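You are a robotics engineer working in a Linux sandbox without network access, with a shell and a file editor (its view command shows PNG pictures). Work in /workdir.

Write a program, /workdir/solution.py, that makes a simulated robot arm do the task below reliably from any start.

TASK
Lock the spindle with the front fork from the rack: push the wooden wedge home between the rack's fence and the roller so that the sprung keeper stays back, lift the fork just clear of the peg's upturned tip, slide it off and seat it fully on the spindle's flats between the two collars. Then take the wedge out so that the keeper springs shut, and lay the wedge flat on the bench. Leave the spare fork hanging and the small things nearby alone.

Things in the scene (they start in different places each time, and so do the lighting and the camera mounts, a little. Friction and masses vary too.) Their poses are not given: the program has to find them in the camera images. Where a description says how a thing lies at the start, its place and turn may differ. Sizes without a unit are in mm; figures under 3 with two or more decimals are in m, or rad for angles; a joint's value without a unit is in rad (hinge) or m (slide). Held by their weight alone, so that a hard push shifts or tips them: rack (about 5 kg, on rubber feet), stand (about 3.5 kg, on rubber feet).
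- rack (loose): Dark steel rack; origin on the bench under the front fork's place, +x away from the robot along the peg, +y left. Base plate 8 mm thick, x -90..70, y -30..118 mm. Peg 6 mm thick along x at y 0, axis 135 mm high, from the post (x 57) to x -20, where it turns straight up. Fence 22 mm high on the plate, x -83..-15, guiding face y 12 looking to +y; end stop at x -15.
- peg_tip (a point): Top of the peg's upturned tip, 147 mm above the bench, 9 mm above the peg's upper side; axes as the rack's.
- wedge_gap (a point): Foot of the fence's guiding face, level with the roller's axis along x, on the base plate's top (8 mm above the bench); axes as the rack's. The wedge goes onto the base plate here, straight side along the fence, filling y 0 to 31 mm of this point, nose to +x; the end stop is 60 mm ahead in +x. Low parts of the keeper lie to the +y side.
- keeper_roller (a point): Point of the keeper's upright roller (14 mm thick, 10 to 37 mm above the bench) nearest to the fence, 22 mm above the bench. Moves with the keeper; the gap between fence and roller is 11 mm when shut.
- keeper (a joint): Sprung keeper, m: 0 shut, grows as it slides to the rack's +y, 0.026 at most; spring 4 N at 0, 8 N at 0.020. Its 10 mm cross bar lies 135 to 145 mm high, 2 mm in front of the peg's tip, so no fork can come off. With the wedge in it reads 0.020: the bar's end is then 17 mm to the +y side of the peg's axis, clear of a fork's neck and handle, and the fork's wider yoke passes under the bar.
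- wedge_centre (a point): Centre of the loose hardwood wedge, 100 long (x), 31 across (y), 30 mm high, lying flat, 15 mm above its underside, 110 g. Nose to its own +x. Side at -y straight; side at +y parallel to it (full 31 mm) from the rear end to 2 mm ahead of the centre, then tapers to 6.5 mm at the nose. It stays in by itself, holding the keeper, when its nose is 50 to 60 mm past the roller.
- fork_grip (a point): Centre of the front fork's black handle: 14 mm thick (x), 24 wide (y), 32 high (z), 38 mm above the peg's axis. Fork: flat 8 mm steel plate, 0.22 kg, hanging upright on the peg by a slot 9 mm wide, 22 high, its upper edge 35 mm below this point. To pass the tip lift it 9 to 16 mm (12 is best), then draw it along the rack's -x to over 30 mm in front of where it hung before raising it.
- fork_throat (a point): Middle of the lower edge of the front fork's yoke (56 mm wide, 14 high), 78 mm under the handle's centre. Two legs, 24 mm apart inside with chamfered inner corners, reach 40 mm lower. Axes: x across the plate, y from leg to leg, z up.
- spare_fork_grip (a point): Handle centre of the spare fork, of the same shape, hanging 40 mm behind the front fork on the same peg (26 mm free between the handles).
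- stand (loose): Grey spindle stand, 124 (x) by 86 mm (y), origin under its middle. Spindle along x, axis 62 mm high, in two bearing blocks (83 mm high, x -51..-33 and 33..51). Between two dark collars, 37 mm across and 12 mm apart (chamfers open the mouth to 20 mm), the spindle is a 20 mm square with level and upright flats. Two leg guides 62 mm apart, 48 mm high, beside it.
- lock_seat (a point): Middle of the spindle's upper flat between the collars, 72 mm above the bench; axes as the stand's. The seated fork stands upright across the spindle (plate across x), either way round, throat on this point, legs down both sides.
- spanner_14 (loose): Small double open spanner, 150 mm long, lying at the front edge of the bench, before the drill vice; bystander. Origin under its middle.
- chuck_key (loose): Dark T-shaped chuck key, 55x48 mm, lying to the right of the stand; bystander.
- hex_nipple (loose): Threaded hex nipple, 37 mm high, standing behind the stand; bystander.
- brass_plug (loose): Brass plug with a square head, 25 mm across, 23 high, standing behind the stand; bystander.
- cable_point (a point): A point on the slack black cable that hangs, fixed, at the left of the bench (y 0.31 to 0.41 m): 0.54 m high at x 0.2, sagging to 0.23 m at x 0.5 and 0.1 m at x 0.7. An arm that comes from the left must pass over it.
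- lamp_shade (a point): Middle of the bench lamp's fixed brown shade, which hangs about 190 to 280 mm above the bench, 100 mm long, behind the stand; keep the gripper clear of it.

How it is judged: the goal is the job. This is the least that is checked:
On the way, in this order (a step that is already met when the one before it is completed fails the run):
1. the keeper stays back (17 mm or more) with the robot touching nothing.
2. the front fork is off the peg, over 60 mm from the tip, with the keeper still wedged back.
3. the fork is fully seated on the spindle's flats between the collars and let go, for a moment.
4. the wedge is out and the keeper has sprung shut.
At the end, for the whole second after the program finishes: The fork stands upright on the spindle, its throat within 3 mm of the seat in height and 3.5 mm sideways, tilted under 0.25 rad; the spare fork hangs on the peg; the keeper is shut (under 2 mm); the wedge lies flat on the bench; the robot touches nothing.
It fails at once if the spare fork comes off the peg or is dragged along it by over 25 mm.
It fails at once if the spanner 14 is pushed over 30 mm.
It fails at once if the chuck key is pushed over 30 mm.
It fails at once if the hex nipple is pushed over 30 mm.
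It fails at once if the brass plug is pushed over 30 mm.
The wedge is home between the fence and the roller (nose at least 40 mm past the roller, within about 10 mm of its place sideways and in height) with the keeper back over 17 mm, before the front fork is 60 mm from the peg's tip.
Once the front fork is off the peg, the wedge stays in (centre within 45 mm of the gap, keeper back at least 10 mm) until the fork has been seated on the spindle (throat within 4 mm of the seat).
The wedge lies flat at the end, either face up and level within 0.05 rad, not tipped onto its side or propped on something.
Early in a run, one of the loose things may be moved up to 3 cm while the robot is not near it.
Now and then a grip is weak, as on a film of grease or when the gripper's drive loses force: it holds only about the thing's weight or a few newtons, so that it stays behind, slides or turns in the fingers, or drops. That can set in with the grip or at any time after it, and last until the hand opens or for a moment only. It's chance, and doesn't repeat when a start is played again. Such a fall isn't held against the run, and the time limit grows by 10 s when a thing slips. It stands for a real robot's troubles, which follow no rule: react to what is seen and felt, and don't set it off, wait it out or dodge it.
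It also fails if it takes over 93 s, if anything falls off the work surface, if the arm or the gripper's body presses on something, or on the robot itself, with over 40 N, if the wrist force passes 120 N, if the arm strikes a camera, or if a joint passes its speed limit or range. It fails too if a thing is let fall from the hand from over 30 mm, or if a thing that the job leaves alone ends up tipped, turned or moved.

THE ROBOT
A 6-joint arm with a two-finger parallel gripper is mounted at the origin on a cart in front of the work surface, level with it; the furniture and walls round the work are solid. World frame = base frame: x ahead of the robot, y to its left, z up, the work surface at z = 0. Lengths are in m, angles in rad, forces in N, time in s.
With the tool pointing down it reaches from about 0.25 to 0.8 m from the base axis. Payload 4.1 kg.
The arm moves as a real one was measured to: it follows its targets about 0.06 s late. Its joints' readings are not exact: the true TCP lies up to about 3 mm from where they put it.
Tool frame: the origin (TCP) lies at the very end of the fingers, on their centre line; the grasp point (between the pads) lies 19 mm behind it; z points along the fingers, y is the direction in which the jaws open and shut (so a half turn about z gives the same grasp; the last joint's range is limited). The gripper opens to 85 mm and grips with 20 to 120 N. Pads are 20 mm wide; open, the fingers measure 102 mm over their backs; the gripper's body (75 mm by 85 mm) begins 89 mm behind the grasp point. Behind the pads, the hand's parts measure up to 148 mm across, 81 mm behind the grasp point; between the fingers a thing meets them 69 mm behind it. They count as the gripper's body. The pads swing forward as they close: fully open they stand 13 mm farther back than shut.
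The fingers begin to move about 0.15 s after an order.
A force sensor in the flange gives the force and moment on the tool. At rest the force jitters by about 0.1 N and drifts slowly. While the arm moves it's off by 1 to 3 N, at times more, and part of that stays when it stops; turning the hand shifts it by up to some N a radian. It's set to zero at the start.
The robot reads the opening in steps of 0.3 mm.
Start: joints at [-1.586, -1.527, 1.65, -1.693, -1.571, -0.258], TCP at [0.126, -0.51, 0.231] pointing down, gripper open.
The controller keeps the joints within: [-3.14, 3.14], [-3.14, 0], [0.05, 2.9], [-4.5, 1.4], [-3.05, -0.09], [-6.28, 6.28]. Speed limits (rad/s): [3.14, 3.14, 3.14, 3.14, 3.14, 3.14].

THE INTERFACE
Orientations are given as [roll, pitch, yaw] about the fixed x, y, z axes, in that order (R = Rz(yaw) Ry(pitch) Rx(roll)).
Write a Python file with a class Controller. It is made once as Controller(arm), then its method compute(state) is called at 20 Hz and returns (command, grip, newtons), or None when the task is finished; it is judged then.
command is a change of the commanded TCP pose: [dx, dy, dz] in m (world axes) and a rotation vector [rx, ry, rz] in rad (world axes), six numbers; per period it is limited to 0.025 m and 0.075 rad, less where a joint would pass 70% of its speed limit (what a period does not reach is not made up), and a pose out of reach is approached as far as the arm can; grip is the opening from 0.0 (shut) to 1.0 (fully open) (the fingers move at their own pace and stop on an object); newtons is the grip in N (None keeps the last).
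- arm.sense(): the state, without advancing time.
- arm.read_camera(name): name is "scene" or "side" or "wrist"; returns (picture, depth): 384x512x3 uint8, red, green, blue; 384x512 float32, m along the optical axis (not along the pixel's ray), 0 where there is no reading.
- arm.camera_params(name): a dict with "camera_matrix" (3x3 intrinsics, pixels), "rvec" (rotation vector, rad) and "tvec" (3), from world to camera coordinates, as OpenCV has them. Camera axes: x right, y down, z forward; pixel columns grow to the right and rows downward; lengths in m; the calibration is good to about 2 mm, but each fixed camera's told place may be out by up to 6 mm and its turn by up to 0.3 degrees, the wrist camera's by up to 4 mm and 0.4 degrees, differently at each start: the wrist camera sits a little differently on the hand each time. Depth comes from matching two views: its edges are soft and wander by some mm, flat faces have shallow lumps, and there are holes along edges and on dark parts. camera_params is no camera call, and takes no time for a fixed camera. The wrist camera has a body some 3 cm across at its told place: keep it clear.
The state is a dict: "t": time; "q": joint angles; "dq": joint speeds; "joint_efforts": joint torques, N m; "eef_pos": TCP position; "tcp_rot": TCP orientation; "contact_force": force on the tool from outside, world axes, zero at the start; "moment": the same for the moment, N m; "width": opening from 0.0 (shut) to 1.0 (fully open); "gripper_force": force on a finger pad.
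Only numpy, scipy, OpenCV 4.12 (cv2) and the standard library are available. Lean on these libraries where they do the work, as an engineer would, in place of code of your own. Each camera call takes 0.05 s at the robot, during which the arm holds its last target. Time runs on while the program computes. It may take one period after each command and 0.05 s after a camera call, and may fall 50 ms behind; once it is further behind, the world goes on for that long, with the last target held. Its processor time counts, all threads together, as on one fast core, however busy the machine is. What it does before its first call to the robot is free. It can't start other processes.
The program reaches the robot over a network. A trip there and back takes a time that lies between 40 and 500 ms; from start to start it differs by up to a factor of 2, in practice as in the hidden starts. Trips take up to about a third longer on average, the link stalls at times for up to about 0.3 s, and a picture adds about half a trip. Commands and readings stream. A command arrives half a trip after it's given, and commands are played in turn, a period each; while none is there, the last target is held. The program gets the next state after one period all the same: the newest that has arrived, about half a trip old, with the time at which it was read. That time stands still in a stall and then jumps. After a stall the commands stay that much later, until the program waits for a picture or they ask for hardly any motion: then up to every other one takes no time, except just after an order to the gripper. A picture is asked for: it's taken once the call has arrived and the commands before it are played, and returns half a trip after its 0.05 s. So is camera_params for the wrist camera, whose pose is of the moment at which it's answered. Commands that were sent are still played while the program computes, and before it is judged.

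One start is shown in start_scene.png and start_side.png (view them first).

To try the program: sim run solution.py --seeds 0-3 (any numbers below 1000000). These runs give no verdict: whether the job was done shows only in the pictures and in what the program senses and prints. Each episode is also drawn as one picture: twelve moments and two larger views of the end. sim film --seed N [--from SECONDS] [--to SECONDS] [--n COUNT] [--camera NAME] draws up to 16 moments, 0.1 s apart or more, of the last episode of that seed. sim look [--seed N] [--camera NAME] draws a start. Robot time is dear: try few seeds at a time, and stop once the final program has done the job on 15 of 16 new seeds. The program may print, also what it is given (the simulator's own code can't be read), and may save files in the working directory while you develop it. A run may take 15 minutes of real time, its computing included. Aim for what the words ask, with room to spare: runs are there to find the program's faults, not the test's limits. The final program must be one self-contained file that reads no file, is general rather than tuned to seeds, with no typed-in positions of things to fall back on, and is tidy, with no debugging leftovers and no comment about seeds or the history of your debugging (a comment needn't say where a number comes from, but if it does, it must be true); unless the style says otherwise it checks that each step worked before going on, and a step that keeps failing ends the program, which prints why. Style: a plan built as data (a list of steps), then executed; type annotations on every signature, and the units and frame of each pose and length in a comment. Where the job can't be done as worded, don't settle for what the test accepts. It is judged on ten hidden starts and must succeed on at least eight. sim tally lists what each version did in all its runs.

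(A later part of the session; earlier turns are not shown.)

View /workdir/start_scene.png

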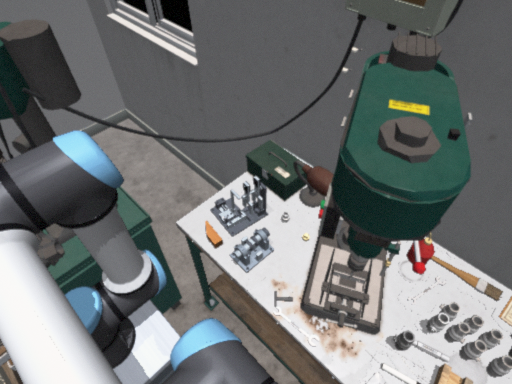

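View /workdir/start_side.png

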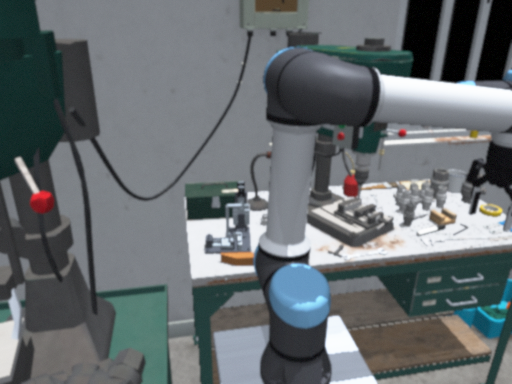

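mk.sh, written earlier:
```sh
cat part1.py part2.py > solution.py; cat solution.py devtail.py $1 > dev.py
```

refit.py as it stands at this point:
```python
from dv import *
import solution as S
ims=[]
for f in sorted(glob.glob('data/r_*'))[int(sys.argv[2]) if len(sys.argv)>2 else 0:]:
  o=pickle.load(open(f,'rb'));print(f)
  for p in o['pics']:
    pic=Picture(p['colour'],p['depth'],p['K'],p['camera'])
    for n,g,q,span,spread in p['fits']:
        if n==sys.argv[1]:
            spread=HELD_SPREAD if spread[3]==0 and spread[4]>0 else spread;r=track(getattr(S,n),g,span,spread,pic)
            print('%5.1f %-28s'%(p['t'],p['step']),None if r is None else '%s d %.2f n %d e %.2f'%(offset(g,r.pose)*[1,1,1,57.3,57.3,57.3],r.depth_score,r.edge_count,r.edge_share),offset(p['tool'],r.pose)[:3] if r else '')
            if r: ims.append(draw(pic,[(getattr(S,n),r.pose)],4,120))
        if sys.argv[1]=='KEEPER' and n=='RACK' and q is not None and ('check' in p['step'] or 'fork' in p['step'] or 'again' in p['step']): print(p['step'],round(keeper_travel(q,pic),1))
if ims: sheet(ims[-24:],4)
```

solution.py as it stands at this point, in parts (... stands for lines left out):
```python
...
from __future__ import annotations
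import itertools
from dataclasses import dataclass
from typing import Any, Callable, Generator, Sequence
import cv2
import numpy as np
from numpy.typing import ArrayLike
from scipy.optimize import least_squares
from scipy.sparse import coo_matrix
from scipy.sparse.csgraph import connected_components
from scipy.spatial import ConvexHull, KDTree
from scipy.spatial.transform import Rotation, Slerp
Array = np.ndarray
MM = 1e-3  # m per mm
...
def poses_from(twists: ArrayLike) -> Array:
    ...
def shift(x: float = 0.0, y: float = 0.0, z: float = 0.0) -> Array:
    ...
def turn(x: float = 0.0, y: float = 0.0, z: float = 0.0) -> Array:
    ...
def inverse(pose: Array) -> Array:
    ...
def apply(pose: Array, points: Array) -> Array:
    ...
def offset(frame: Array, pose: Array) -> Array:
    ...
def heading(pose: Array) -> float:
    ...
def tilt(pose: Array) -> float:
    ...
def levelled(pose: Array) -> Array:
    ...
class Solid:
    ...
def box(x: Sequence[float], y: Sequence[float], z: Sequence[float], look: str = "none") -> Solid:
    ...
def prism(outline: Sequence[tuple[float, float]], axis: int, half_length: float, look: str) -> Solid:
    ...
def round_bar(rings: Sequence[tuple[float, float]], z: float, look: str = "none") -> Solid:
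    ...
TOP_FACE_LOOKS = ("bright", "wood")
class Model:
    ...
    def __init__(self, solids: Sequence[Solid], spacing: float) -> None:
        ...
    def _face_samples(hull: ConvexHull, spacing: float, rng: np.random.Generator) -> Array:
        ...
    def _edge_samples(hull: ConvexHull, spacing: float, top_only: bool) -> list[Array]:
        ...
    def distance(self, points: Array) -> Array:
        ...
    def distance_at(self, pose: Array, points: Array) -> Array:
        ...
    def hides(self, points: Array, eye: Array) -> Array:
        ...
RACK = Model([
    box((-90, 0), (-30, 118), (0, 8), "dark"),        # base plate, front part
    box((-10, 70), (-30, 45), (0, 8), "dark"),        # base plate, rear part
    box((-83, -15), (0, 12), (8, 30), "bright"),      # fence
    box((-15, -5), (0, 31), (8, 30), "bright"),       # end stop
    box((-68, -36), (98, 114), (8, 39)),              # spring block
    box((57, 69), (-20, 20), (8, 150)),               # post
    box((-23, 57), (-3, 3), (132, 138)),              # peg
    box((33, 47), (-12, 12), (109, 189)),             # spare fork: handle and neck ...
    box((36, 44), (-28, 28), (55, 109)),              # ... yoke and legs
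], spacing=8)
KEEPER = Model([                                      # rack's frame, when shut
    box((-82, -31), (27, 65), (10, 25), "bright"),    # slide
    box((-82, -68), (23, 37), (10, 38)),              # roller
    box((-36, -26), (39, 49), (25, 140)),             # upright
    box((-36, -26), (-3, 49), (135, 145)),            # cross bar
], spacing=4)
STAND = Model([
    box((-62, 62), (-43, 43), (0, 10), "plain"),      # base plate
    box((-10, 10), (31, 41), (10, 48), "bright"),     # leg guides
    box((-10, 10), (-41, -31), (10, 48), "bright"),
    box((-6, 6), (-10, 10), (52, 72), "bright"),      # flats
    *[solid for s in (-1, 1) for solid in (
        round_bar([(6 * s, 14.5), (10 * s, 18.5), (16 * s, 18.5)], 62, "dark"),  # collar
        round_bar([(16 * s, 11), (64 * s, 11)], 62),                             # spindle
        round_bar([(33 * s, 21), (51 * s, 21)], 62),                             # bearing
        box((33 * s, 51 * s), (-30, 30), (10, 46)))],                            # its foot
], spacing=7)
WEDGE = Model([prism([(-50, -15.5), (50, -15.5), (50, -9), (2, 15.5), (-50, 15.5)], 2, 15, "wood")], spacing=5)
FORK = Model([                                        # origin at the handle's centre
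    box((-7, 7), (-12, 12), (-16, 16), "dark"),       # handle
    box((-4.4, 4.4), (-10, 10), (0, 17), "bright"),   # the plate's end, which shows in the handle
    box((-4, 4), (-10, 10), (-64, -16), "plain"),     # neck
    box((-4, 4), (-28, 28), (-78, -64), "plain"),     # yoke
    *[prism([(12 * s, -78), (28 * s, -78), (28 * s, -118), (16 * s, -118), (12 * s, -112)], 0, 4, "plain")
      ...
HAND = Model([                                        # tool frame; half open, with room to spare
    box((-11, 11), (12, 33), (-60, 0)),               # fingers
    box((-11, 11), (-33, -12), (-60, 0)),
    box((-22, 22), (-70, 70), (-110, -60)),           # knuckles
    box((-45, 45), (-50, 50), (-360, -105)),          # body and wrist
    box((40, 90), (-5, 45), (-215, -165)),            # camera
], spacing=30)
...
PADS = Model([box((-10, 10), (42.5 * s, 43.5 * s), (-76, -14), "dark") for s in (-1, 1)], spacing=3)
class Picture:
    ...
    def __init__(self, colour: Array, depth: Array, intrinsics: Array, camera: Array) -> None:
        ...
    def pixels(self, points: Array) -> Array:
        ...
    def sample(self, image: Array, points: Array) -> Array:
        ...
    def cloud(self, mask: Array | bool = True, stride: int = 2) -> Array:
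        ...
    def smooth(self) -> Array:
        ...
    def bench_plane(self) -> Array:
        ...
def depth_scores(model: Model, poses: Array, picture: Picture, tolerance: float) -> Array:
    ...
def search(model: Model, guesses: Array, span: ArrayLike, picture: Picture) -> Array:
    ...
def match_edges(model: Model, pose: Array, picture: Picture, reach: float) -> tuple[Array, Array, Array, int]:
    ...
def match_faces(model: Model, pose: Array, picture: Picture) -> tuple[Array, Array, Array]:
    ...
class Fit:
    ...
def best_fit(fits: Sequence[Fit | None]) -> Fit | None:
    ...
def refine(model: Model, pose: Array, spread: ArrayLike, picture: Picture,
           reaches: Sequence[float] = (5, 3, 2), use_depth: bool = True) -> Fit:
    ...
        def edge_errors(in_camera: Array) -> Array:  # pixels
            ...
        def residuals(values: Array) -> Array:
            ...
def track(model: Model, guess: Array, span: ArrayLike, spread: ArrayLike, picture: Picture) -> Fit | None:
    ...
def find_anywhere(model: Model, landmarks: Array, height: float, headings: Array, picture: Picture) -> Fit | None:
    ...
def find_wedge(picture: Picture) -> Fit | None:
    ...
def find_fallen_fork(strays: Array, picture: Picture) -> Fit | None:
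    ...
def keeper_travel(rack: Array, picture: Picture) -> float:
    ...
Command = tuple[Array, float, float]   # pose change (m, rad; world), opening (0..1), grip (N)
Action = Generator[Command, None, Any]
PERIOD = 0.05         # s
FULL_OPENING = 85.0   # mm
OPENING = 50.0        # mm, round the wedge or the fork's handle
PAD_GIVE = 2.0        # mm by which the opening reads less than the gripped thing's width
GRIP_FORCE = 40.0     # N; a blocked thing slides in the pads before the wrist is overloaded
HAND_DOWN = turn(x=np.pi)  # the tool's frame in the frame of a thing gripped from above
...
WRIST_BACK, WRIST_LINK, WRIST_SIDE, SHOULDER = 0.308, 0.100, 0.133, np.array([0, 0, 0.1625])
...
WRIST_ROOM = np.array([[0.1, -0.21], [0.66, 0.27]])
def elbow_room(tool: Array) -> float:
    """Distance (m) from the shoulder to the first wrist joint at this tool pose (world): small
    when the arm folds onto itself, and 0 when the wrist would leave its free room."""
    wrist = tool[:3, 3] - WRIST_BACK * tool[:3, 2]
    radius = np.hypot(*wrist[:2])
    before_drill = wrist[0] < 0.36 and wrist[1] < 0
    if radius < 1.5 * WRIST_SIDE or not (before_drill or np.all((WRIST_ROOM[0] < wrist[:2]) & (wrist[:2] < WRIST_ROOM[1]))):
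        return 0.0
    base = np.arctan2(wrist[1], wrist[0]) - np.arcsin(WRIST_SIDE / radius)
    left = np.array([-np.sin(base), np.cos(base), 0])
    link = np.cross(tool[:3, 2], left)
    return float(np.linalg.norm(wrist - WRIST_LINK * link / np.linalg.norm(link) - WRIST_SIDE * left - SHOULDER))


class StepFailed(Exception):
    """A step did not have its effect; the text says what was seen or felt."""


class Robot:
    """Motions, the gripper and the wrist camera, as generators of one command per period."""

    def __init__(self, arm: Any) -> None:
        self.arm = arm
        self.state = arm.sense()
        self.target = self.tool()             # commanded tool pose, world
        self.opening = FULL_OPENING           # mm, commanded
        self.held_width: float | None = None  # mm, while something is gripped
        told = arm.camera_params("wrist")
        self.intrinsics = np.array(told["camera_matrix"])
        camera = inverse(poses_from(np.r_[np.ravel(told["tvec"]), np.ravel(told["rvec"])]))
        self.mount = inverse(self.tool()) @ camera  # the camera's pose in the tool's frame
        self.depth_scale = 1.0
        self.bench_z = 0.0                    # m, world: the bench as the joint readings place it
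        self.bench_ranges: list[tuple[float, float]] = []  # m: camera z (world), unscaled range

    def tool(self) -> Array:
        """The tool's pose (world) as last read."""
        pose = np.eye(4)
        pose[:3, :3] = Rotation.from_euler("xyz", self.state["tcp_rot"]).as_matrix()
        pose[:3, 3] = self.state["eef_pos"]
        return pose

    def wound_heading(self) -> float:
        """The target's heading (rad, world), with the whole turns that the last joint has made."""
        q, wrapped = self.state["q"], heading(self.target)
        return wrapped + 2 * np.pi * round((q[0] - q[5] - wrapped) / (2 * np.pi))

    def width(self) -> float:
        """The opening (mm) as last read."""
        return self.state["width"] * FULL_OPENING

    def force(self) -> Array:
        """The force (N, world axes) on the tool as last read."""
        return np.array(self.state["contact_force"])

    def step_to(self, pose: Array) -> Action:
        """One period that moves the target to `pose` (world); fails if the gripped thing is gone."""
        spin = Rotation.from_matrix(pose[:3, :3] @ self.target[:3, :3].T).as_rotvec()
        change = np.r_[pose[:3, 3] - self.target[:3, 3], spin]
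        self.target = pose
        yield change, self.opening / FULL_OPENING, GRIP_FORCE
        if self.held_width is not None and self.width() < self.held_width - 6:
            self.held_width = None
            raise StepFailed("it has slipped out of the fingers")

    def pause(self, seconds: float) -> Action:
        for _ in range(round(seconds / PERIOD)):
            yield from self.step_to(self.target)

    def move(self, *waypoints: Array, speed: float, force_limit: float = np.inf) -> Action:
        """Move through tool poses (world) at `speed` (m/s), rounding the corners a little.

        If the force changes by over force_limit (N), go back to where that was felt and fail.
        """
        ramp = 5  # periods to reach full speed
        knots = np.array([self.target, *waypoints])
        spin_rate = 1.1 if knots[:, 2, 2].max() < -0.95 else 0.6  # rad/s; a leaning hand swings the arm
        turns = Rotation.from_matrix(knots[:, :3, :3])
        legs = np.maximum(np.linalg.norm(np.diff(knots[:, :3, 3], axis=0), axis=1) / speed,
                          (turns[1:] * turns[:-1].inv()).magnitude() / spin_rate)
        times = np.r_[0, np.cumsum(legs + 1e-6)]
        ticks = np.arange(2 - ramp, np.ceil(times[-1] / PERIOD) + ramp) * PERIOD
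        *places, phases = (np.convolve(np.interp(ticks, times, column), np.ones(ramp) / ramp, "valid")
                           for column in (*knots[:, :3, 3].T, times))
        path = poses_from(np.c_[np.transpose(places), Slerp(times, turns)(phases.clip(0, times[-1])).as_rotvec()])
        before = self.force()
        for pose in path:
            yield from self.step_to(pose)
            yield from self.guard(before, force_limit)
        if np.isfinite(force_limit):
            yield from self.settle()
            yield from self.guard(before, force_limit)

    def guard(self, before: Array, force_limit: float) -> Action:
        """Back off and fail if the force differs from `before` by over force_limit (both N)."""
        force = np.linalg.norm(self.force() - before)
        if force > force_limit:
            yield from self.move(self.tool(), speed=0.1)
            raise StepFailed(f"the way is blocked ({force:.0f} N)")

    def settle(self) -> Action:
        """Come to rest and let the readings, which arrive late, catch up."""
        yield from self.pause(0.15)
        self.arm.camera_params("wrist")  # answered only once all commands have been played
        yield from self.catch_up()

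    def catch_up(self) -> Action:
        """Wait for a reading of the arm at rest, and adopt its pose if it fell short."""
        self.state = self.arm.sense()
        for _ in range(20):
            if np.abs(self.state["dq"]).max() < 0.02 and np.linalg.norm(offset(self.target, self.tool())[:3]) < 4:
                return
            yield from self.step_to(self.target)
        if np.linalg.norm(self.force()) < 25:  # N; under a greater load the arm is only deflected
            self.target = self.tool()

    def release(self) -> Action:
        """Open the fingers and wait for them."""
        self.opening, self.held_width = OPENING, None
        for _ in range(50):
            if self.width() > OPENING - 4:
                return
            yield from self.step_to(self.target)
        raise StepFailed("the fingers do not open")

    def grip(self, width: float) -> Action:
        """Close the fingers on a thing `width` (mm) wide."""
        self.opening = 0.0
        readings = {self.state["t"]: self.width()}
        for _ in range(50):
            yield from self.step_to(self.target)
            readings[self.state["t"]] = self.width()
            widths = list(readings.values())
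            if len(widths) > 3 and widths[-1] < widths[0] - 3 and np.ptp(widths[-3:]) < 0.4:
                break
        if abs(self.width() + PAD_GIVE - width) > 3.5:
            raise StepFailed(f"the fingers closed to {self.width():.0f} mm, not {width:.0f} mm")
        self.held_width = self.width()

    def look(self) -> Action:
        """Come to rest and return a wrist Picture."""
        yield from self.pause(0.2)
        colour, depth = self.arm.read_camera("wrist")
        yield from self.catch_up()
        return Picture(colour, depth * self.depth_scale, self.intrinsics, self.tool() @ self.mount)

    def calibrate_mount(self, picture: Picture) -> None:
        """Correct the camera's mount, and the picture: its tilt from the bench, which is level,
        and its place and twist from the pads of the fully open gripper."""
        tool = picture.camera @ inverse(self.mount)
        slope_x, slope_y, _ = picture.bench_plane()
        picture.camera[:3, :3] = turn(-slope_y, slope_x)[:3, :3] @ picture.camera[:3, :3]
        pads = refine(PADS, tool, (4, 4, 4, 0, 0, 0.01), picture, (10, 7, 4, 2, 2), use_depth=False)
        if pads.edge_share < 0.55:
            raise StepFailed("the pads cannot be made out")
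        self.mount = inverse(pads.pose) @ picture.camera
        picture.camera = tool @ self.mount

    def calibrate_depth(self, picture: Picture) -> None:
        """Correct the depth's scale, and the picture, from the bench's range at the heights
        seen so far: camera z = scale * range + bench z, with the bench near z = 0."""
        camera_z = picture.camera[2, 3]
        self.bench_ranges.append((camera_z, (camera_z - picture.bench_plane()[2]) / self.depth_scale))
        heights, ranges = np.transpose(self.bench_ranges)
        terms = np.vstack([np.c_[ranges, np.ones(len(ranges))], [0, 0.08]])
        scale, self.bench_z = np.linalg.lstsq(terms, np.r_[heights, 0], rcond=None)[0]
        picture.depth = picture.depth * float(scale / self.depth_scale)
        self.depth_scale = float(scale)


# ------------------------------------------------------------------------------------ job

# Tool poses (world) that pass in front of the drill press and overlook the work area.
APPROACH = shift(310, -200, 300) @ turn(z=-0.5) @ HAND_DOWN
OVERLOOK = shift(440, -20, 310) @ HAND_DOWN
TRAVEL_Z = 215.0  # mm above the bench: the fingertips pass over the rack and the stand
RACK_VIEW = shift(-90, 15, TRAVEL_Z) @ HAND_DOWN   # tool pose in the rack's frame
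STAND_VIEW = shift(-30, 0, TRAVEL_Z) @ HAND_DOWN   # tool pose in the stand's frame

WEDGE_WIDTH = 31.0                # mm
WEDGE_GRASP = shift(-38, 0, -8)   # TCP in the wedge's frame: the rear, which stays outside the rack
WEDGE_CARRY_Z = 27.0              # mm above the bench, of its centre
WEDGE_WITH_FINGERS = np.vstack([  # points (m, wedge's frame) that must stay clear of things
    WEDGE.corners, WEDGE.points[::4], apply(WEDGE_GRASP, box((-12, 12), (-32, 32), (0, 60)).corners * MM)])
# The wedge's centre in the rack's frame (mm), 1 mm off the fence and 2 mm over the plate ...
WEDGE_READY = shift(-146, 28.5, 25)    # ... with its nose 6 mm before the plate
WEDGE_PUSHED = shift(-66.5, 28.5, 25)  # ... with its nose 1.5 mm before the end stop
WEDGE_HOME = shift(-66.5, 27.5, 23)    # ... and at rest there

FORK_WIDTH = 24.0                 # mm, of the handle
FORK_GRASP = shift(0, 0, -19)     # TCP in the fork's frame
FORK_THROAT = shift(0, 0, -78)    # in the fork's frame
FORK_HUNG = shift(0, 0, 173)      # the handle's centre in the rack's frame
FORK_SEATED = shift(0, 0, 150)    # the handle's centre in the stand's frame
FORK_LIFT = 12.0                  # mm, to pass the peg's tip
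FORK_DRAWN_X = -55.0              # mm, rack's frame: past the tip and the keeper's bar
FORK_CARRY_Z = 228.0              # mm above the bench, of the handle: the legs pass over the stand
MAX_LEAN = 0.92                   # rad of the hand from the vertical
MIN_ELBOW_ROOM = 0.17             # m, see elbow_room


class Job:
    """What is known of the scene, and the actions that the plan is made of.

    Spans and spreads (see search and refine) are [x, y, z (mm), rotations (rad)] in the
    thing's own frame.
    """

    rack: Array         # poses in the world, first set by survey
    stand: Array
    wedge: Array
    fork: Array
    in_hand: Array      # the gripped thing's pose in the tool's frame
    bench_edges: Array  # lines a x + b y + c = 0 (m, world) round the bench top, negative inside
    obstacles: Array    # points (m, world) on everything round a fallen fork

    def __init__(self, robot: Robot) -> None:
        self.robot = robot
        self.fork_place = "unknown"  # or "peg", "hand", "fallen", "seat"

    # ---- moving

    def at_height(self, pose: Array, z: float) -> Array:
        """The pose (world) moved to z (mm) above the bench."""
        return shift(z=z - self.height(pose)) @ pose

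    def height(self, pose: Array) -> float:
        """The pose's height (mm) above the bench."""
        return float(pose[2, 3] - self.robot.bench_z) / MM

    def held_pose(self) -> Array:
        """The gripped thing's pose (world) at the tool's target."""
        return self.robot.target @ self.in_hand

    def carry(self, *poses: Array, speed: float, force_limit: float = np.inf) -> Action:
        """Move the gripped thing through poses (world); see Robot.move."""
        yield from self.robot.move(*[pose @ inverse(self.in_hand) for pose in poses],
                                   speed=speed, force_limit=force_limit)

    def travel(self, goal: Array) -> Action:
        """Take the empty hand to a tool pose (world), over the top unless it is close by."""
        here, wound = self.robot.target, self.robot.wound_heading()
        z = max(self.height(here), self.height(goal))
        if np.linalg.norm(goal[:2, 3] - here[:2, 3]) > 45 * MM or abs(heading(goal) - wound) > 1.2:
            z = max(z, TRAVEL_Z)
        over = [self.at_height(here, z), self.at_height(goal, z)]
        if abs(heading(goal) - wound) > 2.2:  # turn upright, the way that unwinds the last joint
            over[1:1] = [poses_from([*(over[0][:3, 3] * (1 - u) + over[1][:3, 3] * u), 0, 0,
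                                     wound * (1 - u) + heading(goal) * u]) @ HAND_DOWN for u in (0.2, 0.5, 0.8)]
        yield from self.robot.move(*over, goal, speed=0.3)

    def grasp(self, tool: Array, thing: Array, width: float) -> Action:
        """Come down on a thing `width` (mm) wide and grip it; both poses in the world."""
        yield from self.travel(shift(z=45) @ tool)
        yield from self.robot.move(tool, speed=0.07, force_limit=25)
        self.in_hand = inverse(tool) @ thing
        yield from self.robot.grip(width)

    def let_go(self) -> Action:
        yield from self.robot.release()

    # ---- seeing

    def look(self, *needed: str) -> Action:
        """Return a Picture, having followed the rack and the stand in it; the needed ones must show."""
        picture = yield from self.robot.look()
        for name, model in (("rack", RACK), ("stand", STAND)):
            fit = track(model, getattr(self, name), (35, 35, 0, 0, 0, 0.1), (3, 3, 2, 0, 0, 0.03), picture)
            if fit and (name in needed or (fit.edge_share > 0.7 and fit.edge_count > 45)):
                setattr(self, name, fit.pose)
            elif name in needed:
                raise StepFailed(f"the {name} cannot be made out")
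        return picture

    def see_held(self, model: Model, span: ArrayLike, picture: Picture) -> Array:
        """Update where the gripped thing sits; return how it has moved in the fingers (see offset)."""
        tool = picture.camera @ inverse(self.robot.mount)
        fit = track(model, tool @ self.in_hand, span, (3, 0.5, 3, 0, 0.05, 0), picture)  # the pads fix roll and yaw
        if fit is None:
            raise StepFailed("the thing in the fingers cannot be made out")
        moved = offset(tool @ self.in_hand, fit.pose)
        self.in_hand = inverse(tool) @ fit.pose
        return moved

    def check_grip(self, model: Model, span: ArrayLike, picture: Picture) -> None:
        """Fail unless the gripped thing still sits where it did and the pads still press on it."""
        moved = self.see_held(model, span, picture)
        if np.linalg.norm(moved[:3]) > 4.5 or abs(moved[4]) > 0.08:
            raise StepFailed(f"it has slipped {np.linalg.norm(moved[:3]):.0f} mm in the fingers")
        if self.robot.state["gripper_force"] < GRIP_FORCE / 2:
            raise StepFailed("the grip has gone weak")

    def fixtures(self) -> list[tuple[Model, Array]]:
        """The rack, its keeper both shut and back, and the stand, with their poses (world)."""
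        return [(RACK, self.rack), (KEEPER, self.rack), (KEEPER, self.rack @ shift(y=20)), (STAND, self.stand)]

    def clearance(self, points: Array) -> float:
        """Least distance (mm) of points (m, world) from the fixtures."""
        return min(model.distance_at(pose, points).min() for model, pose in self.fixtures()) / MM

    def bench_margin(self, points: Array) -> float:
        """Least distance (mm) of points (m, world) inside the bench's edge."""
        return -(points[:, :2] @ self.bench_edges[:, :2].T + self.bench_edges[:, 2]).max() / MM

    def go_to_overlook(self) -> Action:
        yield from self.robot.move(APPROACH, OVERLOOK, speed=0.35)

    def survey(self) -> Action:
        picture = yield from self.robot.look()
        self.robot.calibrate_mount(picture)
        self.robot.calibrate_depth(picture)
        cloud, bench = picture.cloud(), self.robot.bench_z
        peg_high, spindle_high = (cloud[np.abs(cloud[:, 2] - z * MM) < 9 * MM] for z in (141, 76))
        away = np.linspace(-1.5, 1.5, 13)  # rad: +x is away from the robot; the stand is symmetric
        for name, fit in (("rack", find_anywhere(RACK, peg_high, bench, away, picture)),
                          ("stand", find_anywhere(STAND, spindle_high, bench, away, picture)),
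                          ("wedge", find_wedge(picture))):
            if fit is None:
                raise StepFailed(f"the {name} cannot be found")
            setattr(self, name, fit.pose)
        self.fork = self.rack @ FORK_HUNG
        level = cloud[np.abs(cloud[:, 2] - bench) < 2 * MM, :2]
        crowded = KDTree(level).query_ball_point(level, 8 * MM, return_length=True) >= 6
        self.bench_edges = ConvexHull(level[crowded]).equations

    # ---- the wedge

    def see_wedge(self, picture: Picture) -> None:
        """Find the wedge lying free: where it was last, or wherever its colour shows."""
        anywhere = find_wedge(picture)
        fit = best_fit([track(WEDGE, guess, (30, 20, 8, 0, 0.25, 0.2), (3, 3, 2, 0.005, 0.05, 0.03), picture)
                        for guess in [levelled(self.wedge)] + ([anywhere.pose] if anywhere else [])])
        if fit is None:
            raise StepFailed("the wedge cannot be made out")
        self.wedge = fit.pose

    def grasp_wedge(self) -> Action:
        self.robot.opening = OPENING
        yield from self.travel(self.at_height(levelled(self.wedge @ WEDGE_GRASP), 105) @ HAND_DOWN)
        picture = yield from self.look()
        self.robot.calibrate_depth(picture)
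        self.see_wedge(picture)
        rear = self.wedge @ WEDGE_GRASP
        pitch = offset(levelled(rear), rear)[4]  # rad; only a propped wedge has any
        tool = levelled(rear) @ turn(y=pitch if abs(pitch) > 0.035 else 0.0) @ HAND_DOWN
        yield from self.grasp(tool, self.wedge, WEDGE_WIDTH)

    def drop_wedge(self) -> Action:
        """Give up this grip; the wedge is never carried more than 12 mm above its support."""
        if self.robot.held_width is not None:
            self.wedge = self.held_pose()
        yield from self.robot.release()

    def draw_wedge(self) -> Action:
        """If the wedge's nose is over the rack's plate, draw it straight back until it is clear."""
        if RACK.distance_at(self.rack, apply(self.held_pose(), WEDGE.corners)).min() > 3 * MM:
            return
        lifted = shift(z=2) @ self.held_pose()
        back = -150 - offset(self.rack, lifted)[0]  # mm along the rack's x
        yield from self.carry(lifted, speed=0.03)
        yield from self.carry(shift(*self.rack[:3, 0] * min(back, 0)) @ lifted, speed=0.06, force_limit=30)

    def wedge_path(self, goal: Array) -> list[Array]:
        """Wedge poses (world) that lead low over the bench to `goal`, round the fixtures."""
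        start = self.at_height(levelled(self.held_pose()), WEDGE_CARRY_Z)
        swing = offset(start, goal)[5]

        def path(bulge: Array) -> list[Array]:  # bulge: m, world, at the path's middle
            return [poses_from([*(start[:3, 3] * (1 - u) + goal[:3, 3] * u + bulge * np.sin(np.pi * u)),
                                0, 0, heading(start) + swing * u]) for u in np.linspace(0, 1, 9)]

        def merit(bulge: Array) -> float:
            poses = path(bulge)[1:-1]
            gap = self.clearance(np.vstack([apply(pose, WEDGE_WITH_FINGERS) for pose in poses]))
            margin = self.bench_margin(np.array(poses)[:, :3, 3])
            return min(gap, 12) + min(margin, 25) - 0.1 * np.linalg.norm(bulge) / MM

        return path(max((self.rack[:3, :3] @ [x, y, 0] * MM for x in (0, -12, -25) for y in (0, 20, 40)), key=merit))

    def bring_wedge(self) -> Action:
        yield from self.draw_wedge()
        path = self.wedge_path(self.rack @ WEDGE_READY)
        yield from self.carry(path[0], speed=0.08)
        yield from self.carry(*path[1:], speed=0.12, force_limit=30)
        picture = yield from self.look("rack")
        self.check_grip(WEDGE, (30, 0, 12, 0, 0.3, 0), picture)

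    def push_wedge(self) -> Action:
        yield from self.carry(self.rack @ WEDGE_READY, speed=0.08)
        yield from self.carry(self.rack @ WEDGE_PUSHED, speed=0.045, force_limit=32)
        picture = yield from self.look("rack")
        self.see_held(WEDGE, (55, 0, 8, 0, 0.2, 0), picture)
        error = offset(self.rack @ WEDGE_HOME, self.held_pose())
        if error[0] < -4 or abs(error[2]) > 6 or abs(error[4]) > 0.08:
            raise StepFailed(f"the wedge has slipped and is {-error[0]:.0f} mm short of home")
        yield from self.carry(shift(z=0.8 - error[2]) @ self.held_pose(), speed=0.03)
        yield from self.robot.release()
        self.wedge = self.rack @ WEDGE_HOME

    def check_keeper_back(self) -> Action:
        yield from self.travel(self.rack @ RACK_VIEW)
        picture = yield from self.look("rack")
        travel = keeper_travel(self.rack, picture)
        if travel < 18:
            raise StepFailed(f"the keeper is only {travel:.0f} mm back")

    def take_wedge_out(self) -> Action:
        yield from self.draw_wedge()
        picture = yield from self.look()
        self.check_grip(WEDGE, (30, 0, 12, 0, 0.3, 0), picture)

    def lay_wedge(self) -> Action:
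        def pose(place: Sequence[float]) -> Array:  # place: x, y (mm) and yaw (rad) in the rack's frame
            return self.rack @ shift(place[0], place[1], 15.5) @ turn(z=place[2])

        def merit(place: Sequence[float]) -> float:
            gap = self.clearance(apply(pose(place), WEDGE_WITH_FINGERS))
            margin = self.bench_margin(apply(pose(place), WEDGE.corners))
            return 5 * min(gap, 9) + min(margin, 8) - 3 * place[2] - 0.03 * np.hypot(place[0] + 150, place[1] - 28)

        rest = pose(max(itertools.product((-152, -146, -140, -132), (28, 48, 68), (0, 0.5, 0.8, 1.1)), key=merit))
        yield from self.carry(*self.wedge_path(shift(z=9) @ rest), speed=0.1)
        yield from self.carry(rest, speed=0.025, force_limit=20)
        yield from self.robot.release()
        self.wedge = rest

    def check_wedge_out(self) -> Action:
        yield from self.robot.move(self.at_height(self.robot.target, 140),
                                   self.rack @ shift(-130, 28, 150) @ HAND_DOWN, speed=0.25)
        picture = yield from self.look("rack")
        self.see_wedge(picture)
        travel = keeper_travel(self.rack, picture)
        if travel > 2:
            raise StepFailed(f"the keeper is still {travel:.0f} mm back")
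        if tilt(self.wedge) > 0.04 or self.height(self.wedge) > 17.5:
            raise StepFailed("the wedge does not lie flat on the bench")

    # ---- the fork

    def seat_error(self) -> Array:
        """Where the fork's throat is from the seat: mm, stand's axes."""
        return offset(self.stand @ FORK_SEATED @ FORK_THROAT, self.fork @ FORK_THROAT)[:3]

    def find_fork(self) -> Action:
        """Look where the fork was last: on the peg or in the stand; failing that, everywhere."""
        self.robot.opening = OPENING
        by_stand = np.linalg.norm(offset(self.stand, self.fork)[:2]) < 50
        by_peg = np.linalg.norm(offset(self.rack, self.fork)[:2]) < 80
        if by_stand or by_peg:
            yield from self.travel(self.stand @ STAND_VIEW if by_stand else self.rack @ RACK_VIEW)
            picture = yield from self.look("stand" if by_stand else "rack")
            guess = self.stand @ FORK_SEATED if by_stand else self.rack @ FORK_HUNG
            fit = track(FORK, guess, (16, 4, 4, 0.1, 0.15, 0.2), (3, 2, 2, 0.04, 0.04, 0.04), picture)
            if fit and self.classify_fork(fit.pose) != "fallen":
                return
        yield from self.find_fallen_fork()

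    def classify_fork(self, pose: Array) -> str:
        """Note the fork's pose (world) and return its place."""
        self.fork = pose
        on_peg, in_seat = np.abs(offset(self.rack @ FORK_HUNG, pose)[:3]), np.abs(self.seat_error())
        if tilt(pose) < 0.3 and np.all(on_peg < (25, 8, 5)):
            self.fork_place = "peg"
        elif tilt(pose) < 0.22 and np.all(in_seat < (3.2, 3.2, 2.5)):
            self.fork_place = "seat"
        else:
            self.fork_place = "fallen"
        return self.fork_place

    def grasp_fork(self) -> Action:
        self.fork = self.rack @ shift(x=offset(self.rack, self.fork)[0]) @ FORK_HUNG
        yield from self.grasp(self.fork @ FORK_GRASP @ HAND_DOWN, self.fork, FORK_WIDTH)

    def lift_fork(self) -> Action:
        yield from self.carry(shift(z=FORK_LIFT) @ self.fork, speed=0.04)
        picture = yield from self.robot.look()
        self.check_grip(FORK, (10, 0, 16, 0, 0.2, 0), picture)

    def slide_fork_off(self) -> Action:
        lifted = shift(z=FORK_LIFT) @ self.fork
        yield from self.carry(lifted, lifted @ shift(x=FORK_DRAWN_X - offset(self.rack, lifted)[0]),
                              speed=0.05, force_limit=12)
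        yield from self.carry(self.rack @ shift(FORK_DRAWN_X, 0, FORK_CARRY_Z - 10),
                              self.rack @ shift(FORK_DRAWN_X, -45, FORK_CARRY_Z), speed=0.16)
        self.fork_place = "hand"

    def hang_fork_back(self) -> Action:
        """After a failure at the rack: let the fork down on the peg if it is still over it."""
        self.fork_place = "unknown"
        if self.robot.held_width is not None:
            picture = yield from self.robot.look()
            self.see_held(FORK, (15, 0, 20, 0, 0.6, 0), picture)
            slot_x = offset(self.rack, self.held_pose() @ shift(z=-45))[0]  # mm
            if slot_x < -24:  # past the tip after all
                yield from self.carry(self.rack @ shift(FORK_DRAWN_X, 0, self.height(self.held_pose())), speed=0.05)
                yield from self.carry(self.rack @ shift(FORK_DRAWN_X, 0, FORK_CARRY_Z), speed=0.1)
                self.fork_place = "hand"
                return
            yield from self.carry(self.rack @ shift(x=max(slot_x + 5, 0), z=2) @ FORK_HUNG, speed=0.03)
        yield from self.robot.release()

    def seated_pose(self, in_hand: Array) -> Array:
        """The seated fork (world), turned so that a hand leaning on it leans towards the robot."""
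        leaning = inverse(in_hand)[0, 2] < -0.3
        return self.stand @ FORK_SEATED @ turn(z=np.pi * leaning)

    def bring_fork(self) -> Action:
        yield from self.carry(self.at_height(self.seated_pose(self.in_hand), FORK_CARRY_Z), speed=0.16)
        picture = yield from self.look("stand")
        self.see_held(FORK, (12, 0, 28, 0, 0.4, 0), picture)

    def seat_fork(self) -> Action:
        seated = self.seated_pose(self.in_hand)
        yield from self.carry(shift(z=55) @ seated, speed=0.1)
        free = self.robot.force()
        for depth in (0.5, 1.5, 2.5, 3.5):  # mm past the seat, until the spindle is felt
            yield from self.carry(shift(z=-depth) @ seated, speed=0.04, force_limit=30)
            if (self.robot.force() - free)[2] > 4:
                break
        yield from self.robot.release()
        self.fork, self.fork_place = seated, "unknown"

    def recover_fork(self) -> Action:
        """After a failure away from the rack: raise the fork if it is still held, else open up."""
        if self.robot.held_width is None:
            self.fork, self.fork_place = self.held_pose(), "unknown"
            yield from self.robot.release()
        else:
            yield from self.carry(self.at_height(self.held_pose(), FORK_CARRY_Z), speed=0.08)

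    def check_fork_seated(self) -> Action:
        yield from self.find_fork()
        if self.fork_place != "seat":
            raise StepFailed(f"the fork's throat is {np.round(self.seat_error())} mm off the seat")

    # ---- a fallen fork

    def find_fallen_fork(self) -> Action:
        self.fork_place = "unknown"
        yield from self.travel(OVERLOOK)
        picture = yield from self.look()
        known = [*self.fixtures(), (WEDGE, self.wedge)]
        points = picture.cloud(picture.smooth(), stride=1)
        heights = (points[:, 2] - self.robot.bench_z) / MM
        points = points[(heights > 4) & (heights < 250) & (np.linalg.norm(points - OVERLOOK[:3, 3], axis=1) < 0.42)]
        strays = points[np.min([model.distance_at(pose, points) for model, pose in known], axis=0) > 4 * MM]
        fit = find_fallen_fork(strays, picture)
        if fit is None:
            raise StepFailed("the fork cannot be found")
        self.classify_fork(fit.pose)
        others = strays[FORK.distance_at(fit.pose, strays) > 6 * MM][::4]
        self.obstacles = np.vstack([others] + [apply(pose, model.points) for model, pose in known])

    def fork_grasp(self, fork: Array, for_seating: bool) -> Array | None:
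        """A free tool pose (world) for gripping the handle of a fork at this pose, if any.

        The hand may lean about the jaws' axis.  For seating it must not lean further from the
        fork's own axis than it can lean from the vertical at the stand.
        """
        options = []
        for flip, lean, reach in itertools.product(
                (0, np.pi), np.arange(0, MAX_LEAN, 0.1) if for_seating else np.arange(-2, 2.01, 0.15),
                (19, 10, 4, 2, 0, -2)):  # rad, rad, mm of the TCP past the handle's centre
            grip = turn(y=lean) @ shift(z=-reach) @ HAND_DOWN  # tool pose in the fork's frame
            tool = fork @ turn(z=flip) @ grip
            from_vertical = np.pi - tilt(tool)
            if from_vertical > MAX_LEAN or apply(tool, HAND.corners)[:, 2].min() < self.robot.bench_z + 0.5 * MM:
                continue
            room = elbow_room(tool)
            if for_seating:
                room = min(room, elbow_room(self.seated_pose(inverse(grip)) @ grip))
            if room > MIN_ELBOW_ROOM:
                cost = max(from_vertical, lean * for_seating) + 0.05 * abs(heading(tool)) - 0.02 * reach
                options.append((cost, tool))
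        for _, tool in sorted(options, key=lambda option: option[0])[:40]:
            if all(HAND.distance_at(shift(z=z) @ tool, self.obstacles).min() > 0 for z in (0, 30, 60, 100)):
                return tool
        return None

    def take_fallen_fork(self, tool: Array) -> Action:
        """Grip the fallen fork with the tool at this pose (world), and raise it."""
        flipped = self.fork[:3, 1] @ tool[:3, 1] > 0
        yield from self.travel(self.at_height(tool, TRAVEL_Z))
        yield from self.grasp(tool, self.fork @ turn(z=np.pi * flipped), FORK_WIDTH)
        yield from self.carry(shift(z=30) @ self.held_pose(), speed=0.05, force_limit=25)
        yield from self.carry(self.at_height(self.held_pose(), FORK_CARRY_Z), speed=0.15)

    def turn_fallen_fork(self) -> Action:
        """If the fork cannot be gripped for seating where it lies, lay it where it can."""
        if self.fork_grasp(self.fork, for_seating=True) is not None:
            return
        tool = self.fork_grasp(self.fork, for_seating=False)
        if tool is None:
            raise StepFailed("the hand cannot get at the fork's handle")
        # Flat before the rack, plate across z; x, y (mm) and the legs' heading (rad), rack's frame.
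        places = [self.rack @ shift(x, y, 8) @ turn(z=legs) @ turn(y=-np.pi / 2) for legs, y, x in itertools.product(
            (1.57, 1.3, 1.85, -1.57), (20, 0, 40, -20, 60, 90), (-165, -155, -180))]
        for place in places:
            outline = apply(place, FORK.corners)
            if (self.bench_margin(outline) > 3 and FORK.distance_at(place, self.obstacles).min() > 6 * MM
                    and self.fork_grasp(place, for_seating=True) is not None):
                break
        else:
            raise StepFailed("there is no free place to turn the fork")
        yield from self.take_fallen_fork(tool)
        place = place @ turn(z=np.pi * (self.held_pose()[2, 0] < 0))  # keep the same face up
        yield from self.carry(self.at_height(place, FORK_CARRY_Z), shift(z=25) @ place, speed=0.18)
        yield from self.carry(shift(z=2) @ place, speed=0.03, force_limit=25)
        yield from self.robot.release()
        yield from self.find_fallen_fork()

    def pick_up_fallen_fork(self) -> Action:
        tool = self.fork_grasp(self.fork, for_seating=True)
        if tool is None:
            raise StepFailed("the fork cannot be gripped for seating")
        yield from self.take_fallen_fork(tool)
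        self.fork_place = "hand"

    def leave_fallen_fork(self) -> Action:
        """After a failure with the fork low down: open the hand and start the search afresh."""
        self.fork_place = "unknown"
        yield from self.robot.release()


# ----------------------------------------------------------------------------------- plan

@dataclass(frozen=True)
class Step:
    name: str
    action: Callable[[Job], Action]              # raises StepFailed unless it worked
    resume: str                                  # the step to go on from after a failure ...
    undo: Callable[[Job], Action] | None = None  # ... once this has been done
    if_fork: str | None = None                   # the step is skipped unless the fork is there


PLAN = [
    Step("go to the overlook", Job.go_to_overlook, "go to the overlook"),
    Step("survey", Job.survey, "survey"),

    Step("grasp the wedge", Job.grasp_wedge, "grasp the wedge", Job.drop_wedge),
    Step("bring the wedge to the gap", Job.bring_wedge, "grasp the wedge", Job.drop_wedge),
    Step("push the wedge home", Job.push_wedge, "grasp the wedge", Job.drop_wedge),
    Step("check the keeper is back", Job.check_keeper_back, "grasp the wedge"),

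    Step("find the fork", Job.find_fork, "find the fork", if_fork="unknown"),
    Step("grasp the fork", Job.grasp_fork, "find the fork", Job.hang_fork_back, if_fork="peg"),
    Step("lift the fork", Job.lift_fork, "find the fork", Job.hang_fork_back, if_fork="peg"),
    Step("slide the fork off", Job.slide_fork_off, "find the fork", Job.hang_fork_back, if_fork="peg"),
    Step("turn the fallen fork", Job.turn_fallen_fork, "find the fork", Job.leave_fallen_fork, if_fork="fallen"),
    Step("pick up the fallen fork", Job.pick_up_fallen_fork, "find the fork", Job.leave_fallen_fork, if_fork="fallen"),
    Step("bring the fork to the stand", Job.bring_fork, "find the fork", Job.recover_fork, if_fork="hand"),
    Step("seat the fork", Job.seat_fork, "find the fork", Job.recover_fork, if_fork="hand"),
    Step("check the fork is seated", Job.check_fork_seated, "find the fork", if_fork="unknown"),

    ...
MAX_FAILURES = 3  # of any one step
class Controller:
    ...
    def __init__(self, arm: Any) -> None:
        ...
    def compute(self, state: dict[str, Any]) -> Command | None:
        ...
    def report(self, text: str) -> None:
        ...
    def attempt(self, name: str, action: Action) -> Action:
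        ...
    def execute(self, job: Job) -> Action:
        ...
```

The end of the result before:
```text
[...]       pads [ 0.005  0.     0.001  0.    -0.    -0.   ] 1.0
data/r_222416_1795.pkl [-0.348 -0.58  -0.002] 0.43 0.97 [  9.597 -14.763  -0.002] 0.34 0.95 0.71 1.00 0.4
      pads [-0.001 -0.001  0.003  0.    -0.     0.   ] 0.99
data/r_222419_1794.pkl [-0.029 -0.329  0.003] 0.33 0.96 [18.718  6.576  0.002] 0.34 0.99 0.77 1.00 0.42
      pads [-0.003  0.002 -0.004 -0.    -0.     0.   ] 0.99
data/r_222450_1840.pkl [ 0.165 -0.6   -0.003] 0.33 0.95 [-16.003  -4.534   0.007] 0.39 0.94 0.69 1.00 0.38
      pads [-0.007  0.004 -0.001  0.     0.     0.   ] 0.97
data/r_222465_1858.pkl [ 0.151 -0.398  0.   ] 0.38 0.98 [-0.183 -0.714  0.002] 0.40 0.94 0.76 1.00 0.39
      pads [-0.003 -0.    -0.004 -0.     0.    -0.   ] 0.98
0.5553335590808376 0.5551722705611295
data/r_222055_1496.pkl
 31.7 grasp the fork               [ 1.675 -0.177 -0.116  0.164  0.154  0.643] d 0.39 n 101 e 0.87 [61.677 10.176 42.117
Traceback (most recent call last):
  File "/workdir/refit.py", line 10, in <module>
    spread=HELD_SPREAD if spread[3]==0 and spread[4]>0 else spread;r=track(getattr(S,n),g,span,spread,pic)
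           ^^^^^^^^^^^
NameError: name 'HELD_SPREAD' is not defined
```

```bash
cd /workdir; python3 - <<'E'
s=open('part2.py').read()
def rep(a,b):
    global s
    assert a in s,a
    s=s.replace(a,b)
rep(', "find the fork", if_fork="unknown"),\n\n',', "find the fork"),\n\n')
rep("        self.robot.opening = OPENING\n","        yield from self.robot.release()\n")
rep('''    def let_go(self) -> Action:
        yield from self.robot.release()

''','')
open('part2.py','w').write(s)
E
sed -i 's/spread=HELD_SPREAD if spread\[3\]==0 and spread\[4\]>0 else spread;//' refit.py
cat > inj.py <<'E'
_I=dict(n=0,done=0)
_cfg=eval(open('/workdir/inject.txt').read())
def INJECT(self,state,c):
    step,delay,dur,op=_cfg
    if _D['step']==step and not _I['done']: _I['n']+=1
    if _I['n']>delay*20 and _I['done']<dur*20:
        _I['done']+=1
        return c[0],op/85,c[2]
    return c
E
sh mk.sh; sim run dev.py --seeds 9,11 | grep -v drawn; sh mk.sh inj.py; echo '("bring the fork to the stand",0.0,0.35,30)' > inject.txt; sim run dev.py --seeds 12-13
```

```text
seed 9: ran (41.11 s, 2.33 s of it while the program computed)
  peaks (forces smoothed over 0.04 s; joint_speed as a share of its limit): {'wrist_N': 15.6, 'joint_speed': 0.39}
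  printed:
    39.4 s: done: the spindle is locked, the keeper is shut and the wedge is on the bench
    /workdir/data/r_222909_2130.pkl
seed 11: ran (44.04 s, 2.4 s of it while the program computed)
  peaks (forces smoothed over 0.04 s; joint_speed as a share of its limit): {'wrist_N': 14.49, 'joint_speed': 0.38}
  printed:
    42.2 s: done: the spindle is locked, the keeper is shut and the wedge is on the bench
    /workdir/data/r_222911_2129.pkl
2 run
seed 12: ran (34.38 s, 4.74 s of it while the program computed)
  peaks (forces smoothed over 0.04 s; joint_speed as a share of its limit): {'wrist_N': 16.78, 'joint_speed': 0.34}
  printed:
    23.4 s: 'bring the fork to the stand' failed: it has slipped out of the fingers
    26.7 s: 'turn the fallen fork' failed: the hand cannot get at the fork's handle
    28.1 s: 'turn the fallen fork' failed: the hand cannot get at the fork's handle
    29.6 s: 'find the fork' failed: the fork cannot be found
    30.9 s: 'find the fork' failed: the fork cannot be found
    32.4 s: 'find the fork' failed: the fork cannot be found
    32.4 s: giving up: 'find the fork' has failed 3 times
    /workdir/data/r_222965_2168.pkl
seed 13: ran (92.9 s, 3.89 s of it while the program computed)
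  peaks (forces smoothed over 0.04 s; joint_speed as a share of its limit): {'wrist_N': 16.68, 'joint_speed': 0.42}
  printed:
    20.7 s: 'lift the fork' failed: it has slipped 12 mm in the fingers
    30.2 s: 'bring the fork to the stand' failed: it has slipped out of the fingers
    91.1 s: done: the spindle is locked, the keeper is shut and the wedge is on the bench
    /workdir/data/r_223030_2169.pkl
seed 12 drawn, picture: /workdir/pics/film_22_12.png
seed 13 drawn, picture: /workdir/pics/film_22_13.png
2 run
```

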